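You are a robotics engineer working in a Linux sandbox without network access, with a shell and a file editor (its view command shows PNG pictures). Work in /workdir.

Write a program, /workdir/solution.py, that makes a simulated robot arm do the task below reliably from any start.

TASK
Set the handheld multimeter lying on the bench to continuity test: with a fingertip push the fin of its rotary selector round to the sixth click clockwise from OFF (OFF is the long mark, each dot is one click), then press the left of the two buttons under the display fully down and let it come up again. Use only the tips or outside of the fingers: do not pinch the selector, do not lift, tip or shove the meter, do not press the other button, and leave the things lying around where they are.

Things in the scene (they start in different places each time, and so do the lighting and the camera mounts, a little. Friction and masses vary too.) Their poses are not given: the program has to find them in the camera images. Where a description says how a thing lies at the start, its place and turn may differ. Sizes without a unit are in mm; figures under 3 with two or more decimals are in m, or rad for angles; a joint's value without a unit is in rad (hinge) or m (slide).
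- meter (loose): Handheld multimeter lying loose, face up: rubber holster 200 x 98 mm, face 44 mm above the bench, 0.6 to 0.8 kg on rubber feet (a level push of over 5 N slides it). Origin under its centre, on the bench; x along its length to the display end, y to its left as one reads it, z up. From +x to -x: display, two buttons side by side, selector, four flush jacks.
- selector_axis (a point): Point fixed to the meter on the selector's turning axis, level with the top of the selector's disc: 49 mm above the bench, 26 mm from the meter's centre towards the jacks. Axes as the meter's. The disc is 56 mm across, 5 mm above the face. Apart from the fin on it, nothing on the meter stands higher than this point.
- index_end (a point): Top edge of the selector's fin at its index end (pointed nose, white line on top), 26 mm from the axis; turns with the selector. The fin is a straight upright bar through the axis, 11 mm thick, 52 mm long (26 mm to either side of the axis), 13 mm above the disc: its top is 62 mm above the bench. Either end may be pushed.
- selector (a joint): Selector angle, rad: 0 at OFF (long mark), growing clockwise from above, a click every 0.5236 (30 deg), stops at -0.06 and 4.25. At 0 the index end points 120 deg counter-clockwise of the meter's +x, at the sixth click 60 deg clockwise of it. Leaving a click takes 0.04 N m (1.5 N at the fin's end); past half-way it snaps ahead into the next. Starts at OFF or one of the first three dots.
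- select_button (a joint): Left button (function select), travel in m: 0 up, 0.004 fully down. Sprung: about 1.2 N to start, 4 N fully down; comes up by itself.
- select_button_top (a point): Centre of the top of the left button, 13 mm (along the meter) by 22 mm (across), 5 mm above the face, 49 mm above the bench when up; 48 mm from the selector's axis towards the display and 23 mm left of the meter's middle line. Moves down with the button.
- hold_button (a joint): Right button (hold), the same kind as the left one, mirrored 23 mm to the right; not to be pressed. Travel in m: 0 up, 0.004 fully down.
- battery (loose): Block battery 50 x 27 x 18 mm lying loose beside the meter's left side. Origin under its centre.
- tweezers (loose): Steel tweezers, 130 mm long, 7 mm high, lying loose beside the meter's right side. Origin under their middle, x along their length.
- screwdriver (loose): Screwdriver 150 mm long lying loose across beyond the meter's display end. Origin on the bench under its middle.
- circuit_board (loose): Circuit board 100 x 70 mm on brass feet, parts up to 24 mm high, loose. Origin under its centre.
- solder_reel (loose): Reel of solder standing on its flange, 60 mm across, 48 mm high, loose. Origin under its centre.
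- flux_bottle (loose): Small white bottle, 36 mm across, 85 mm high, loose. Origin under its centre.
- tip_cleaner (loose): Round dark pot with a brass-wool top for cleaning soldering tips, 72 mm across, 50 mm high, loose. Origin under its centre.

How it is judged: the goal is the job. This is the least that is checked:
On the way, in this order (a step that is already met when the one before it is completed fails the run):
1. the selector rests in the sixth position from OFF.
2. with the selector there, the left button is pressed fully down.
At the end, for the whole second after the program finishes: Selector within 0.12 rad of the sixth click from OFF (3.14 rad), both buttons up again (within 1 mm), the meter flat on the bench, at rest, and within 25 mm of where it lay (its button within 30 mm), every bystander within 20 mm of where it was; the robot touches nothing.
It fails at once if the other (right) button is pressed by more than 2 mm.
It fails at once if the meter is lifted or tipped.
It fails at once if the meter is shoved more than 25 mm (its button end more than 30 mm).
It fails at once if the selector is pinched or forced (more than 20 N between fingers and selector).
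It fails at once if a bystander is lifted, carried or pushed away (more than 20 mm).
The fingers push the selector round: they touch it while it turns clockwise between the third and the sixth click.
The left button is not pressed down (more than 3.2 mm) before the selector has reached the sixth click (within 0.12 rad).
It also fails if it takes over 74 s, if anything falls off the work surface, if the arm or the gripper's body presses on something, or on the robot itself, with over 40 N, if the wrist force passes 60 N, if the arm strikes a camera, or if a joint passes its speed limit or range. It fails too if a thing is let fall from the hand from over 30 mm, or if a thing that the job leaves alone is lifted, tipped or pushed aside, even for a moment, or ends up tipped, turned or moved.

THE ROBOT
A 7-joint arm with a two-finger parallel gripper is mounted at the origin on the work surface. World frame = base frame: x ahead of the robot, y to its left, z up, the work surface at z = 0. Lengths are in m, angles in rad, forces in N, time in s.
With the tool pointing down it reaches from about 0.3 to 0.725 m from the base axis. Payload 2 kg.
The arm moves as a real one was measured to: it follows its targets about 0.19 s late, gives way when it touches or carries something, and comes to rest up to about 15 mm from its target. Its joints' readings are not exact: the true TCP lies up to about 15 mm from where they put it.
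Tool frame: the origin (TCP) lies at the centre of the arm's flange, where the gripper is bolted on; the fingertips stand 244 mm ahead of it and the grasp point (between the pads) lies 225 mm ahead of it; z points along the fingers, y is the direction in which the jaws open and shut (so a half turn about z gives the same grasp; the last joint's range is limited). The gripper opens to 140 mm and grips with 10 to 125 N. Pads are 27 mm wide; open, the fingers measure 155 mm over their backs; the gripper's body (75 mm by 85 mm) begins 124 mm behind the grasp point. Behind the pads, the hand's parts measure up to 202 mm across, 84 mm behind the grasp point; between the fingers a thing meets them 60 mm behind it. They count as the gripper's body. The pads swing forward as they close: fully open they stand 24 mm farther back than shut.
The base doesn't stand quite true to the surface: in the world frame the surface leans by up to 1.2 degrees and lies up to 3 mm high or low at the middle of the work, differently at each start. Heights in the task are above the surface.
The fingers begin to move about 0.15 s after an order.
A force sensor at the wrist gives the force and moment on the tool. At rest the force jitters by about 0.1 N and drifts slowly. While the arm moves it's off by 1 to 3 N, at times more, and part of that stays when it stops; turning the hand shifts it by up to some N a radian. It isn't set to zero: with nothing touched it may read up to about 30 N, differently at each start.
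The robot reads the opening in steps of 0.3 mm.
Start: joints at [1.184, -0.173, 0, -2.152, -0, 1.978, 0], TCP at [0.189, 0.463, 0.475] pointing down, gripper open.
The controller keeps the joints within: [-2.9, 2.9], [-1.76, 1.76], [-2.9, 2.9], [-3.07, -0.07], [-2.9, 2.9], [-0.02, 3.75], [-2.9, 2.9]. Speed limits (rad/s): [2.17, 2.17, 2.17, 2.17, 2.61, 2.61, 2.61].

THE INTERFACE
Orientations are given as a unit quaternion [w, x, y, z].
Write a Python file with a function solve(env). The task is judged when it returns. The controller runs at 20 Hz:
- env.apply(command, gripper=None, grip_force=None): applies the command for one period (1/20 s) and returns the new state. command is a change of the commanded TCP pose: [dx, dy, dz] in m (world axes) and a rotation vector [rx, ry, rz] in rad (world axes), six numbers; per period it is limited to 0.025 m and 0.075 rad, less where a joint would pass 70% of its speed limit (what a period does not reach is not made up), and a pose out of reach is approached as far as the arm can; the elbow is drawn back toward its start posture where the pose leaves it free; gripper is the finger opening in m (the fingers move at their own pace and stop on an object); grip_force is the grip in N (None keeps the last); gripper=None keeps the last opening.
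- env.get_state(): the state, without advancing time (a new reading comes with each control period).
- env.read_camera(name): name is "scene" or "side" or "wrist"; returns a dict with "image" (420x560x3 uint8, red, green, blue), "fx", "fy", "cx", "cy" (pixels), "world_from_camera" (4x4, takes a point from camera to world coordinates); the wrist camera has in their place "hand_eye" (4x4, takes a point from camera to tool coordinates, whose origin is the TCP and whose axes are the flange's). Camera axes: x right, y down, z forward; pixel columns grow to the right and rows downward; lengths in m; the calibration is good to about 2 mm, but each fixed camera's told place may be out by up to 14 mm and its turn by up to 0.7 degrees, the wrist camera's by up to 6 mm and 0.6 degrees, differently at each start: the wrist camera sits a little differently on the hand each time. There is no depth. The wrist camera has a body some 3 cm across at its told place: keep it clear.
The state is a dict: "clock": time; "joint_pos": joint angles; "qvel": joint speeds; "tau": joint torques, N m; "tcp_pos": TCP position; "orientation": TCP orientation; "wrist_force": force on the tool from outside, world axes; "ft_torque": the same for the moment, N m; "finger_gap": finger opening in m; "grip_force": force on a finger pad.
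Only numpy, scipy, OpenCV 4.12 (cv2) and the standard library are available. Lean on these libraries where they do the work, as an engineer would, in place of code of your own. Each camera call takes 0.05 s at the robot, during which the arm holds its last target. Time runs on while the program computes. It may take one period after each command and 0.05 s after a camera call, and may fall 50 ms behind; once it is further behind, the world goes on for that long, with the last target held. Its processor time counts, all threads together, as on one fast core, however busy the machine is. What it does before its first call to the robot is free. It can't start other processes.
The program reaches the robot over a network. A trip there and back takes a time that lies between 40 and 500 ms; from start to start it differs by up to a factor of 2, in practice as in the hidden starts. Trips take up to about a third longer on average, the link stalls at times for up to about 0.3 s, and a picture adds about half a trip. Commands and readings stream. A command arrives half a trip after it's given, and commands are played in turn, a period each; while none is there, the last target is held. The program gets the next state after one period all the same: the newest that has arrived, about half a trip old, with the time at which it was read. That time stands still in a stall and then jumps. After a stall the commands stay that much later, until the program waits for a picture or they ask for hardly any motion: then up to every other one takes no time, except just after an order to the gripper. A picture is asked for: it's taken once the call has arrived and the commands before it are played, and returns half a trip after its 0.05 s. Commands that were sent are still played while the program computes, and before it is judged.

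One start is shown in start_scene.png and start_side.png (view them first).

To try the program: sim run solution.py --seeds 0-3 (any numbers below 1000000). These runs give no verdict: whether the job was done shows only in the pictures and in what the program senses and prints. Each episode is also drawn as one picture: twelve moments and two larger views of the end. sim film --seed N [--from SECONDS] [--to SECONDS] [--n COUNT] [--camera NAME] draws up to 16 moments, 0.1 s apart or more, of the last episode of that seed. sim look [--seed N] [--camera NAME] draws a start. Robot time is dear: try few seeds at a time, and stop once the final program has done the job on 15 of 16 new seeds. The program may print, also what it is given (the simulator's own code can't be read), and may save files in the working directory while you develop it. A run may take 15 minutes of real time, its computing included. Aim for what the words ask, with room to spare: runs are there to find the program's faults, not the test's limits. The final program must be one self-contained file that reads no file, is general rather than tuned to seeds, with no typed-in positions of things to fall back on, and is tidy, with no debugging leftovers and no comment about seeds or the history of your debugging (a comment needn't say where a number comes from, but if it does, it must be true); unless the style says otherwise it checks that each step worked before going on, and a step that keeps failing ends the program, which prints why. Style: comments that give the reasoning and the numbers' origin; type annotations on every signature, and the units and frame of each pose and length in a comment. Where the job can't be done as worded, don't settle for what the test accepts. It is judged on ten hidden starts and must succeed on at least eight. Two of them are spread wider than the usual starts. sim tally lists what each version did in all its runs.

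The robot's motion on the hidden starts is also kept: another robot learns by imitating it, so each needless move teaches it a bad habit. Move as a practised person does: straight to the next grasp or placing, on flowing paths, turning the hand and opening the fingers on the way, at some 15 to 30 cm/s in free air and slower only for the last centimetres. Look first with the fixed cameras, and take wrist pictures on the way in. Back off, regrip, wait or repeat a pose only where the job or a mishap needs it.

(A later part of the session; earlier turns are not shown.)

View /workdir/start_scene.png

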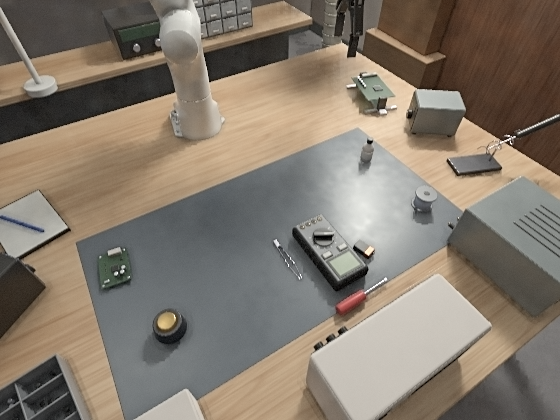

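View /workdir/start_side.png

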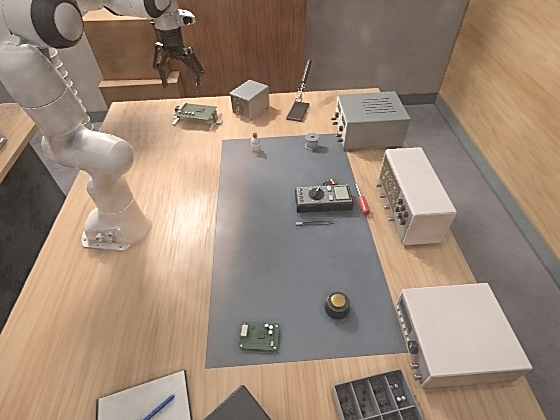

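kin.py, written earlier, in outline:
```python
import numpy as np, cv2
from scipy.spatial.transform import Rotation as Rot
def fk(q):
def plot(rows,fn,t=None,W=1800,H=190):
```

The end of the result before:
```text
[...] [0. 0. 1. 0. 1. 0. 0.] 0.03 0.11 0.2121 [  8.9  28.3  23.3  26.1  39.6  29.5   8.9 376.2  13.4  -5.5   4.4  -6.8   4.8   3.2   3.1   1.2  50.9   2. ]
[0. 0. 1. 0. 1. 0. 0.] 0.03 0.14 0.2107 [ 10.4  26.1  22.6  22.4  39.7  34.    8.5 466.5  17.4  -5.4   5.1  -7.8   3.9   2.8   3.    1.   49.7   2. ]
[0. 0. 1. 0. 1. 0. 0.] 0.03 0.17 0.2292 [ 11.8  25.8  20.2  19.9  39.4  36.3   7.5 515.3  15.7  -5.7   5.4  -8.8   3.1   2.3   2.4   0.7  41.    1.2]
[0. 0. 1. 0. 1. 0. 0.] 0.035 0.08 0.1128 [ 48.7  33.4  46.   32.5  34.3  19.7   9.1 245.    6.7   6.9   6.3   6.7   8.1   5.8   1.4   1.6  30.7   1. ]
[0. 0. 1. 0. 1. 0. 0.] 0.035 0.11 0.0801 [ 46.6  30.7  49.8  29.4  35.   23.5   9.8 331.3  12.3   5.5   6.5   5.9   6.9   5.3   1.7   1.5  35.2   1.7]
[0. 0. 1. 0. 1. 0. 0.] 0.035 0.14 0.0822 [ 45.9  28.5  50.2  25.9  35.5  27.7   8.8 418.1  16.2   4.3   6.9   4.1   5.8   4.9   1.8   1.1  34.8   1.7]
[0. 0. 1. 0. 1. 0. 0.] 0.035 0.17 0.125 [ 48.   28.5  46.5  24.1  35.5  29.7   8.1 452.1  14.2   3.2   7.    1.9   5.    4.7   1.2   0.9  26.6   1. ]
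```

```bash
cd /workdir; cat > an5.py <<'E'
exec(open('an4.py').read().split('for w in')[0])
KQ=np.array([40,30,50,25,35,25,10.]);DQ=np.array([4,6,5,5,3,2,1.]);KX=np.array([400]*3+[15]*3);DX=np.array([37]*3+[2]*3)
def tc(x):
    Q=ik(1,np.r_[x[0],x[1],x[1],x[1],x[1],x[1],x[2]]);Qd=np.array([np.interp(t-x[3],t,Q[:,j]) for j in range(7)]).T
    return Q,np.array([(np.diag(KQ)+J.T@(KX[:,None]*J))@(Qd[i]-M[i])-(np.diag(DQ)+J.T@(DX[:,None]*J))@V[i] for i,J in enumerate(Js)])
def res(x):
    Q,T=tc(x);A=np.vstack([np.c_[g[2:].T,np.eye(7)] for g in Gs[90:]]);b=(TAU-T)[90:].ravel()
    return A@np.linalg.lstsq(A,b,rcond=None)[0]-b
r=least_squares(res,[0,.036,0,.12],diff_step=None,x_scale=.01);print(r.x*100,np.std(r.fun))
Q,T=tc(r.x);np.savez('data/fit1.npz',Q=Q,T=T)
for j in range(7):
    for sg in [1,-1]:
        m=(sg*V[:,j]>0.012)&(sg*V[:,j]<.3);print(j+1,sg,m.sum(),np.percentile(T[m,j],[25,50,75]) if m.any() else 0)
plot([(f'T{j+1}',[T[90:,j],np.clip(V[90:,j]*20,-.3,.3)]) for j in range(7)],'t2.png',t[90:])
E
python an5.py
```

View /workdir/t2.png

```text
[ 0.057  3.345 -0.01  12.719] 0.0795019047651545
1 1 136 [1.445 1.514 1.604]
1 -1 202 [-0.208 -0.097  0.027]
2 1 83 [0.424 0.666 0.9  ]
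2 -1 58 [-1.904 -1.64  -1.545]
3 1 185 [-0.323 -0.214 -0.102]
3 -1 202 [-1.509 -1.408 -0.98 ]
4 1 72 [0.652 0.736 0.884]
4 -1 93 [-0.964 -0.866 -0.766]
5 1 61 [1.088 1.123 1.163]
5 -1 99 [-0.669 -0.615 -0.574]
6 1 57 [0.681 0.7   0.737]
6 -1 0 0
7 1 75 [0.369 0.403 0.459]
7 -1 59 [-0.373 -0.337 -0.324]
```

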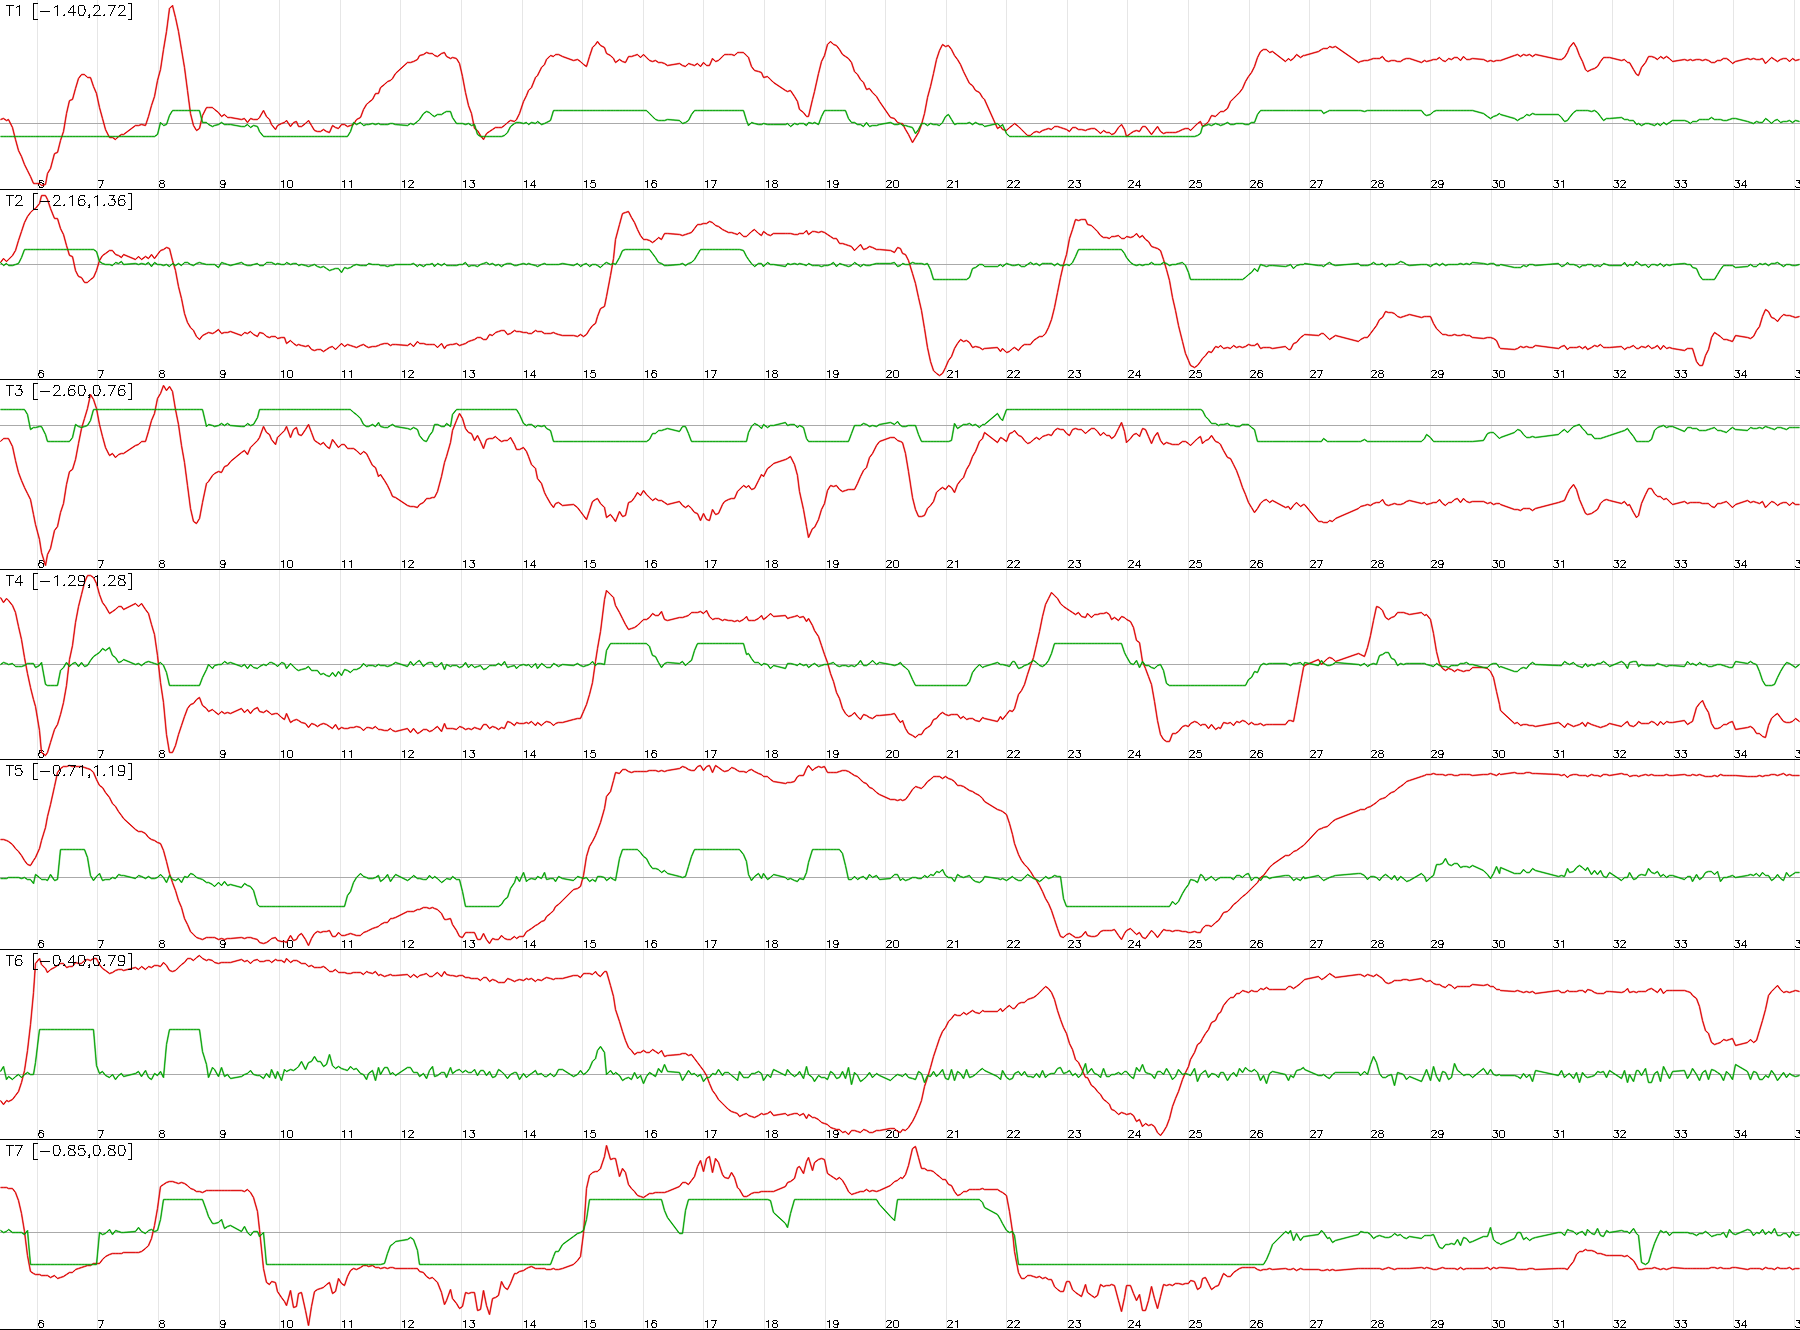

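```bash
cd /workdir; for s in 0 1 2 3 4 5 6 7 8 9 10 11; do sim look --seed $s --camera wrist; done | tail -1; python -c "
import cv2,numpy as np,pickle
ims=[cv2.imread(f'pics/look_{i}.png')[150:] for i in range(26,38)]
cv2.imwrite('m1.png',np.vstack([np.hstack(ims[i:i+3]) for i in range(0,12,3)]))
log,pics=pickle.load(open('data/p1.pkl','rb'))
cv2.imwrite('t.png',np.hstack([cv2.resize(pics[7][1]['image'][:300,200:420,::-1],None,fx=4,fy=4,interpolation=cv2.INTER_CUBIC),cv2.resize(pics[9][1]['image'][20:320,150:370,::-1],None,fx=4,fy=4,interpolation=cv2.INTER_CUBIC)]))
"
```

View /workdir/m1.png

View /workdir/t.png

```text
picture: /workdir/pics/look_37.png
```

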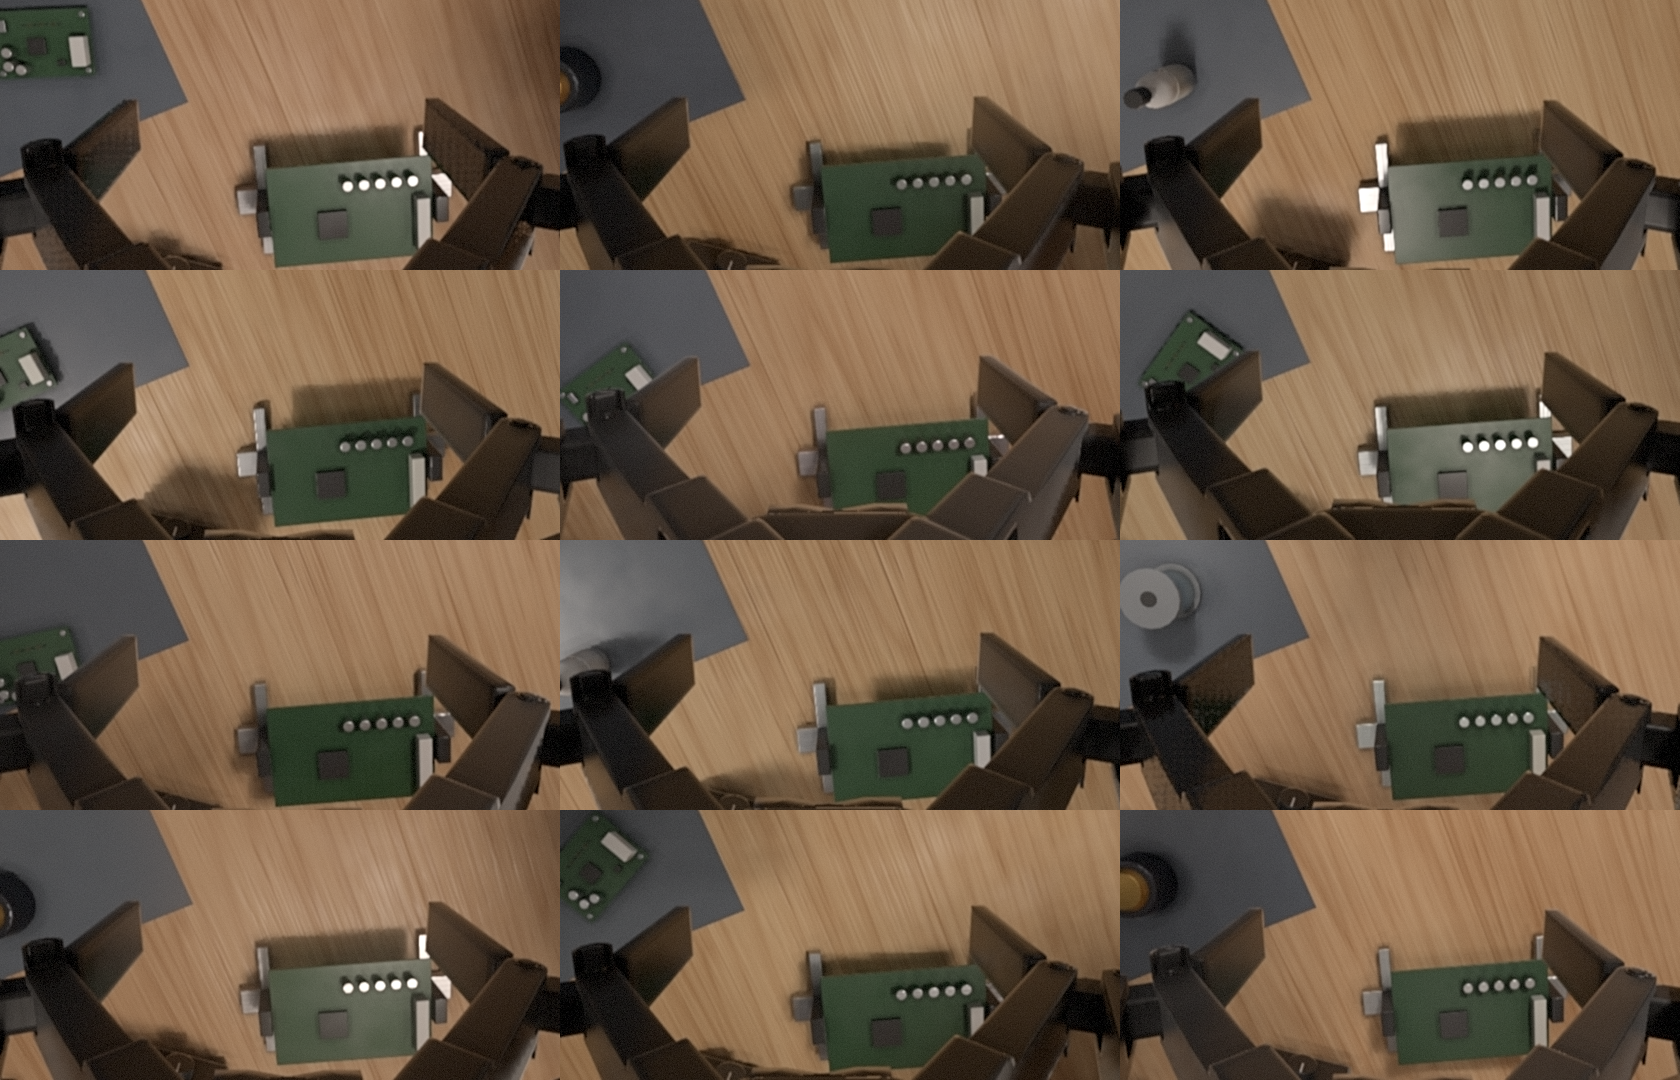

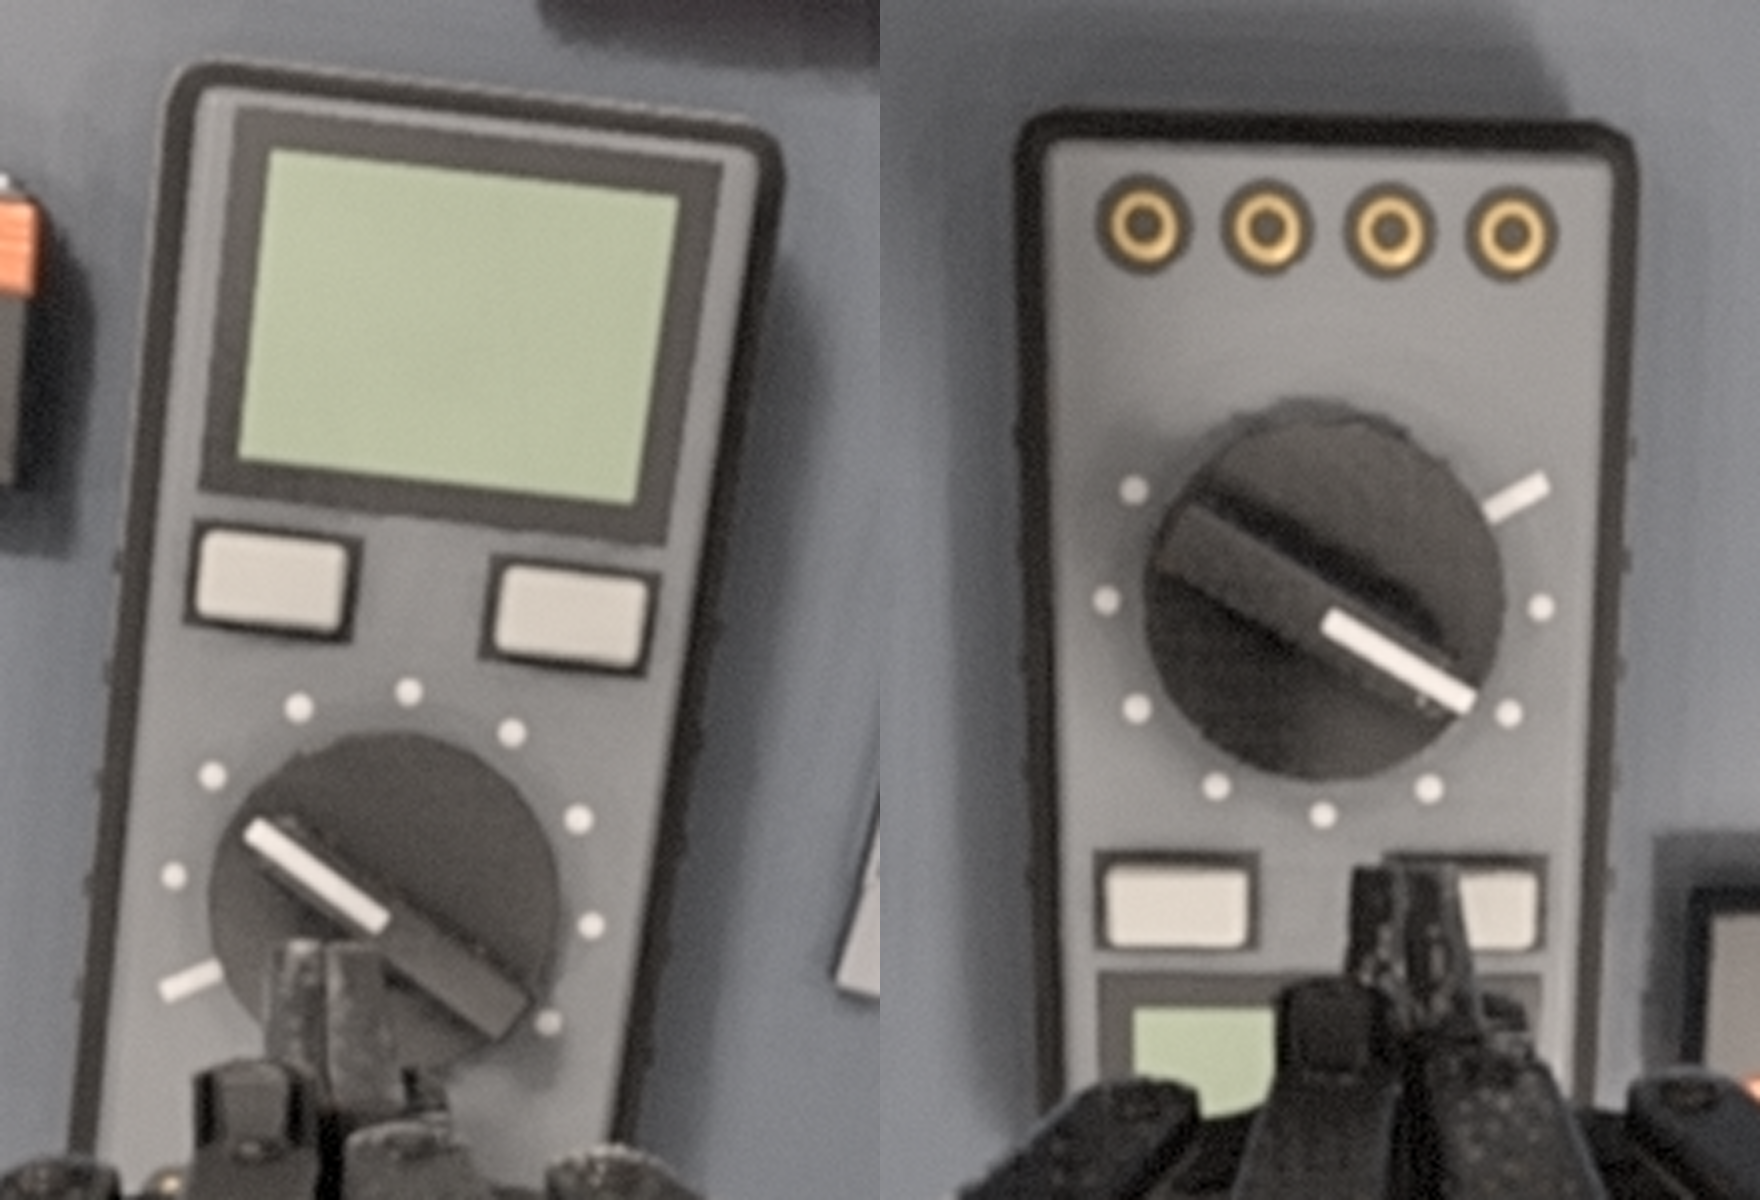

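```bash
cd /workdir; cat > an6.py <<'E'
import pickle
from kin import *
np.set_printoptions(precision=2,suppress=True,linewidth=200)
log,pics=pickle.load(open('data/p1.pkl','rb'))
def Km(c): return np.array([[c['fx'],0,c['cx']],[0,c['fy'],c['cy']],[0,0,1]])
def dot(k,r=34): a=np.radians(120-30*k);return (-26+r*np.cos(a),r*np.sin(a),44)
P7=[(174,876),(213,775),(299,708),(409,691),(511,732),(579,819),(591,925),(548,1022),(272,582),(571,616)]
P9=[(1541,607),(1508,714),(1430,789),(1323,815),(1216,787),(1137,709),(1106,600),(1134,490),(1176,908)]
out=[]
for i,uv,X in [(7,(np.array(P7)+.5)/4-.5+[200,0],[dot(k) for k in range(1,9)]+[(22,23,49),(22,-23,49)]),(9,(np.array(P9)-[880,0]+.5)/4-.5+[150,20],[dot(k) for k in range(1,9)]+[(22,-23,49)])]:
    c=pics[i][1];K=Km(c);ok,r,t=cv2.solvePnP(np.array(X,float),uv,K,None,flags=cv2.SOLVEPNP_SQPNP);r,t=cv2.solvePnPRefineLM(np.array(X,float),uv,K,None,r,t)
    print(r.T,t.T,(cv2.projectPoints(np.array(X,float),r,t,K,None)[0][:,0]-uv).T)
    R=cv2.Rodrigues(r)[0];H=K@np.c_[R[:,0],R[:,1],t[:,0]+44*R[:,2]]@np.array([[1/8,0,-110],[0,-1/8,55],[0,0,1]])
    im=cv2.warpPerspective(c['image'][...,::-1],H,(1760,880),flags=cv2.WARP_INVERSE_MAP|cv2.INTER_CUBIC)
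    for x in range(-100,110,10): cv2.line(im,((x+110)*8,0),((x+110)*8,880),(0,0,255));cv2.putText(im,str(x),((x+110)*8,15),0,.5,(0,255,255))
    for y in range(-50,60,10): cv2.line(im,(0,(55-y)*8),(1760,(55-y)*8),(0,0,255));cv2.putText(im,str(y),(0,(55-y)*8),0,.5,(0,255,255))
    out.append(im)
cv2.imwrite('t.png',np.vstack(out))
E
python an6.py
```

View /workdir/t.png

```text
[[-2.26  2.01  0.16]] [[ 13.44 -25.34 311.24]] [[-0.29 -0.19 -0.07 -0.03  0.18 -0.12  0.19  0.32  0.28 -0.26]
 [-0.02 -0.06 -0.45 -0.23 -0.19 -0.35 -0.11  0.26  0.42  0.71]]
[[-2.12 -2.15 -0.26]] [[-14.24 -10.25 312.01]] [[ 0.03  0.2  -0.24 -0.1   0.03 -0.08 -0.    0.07  0.09]
 [ 0.   -0.17  0.01  0.2  -0.01 -0.05  0.09  0.   -0.08]]
```

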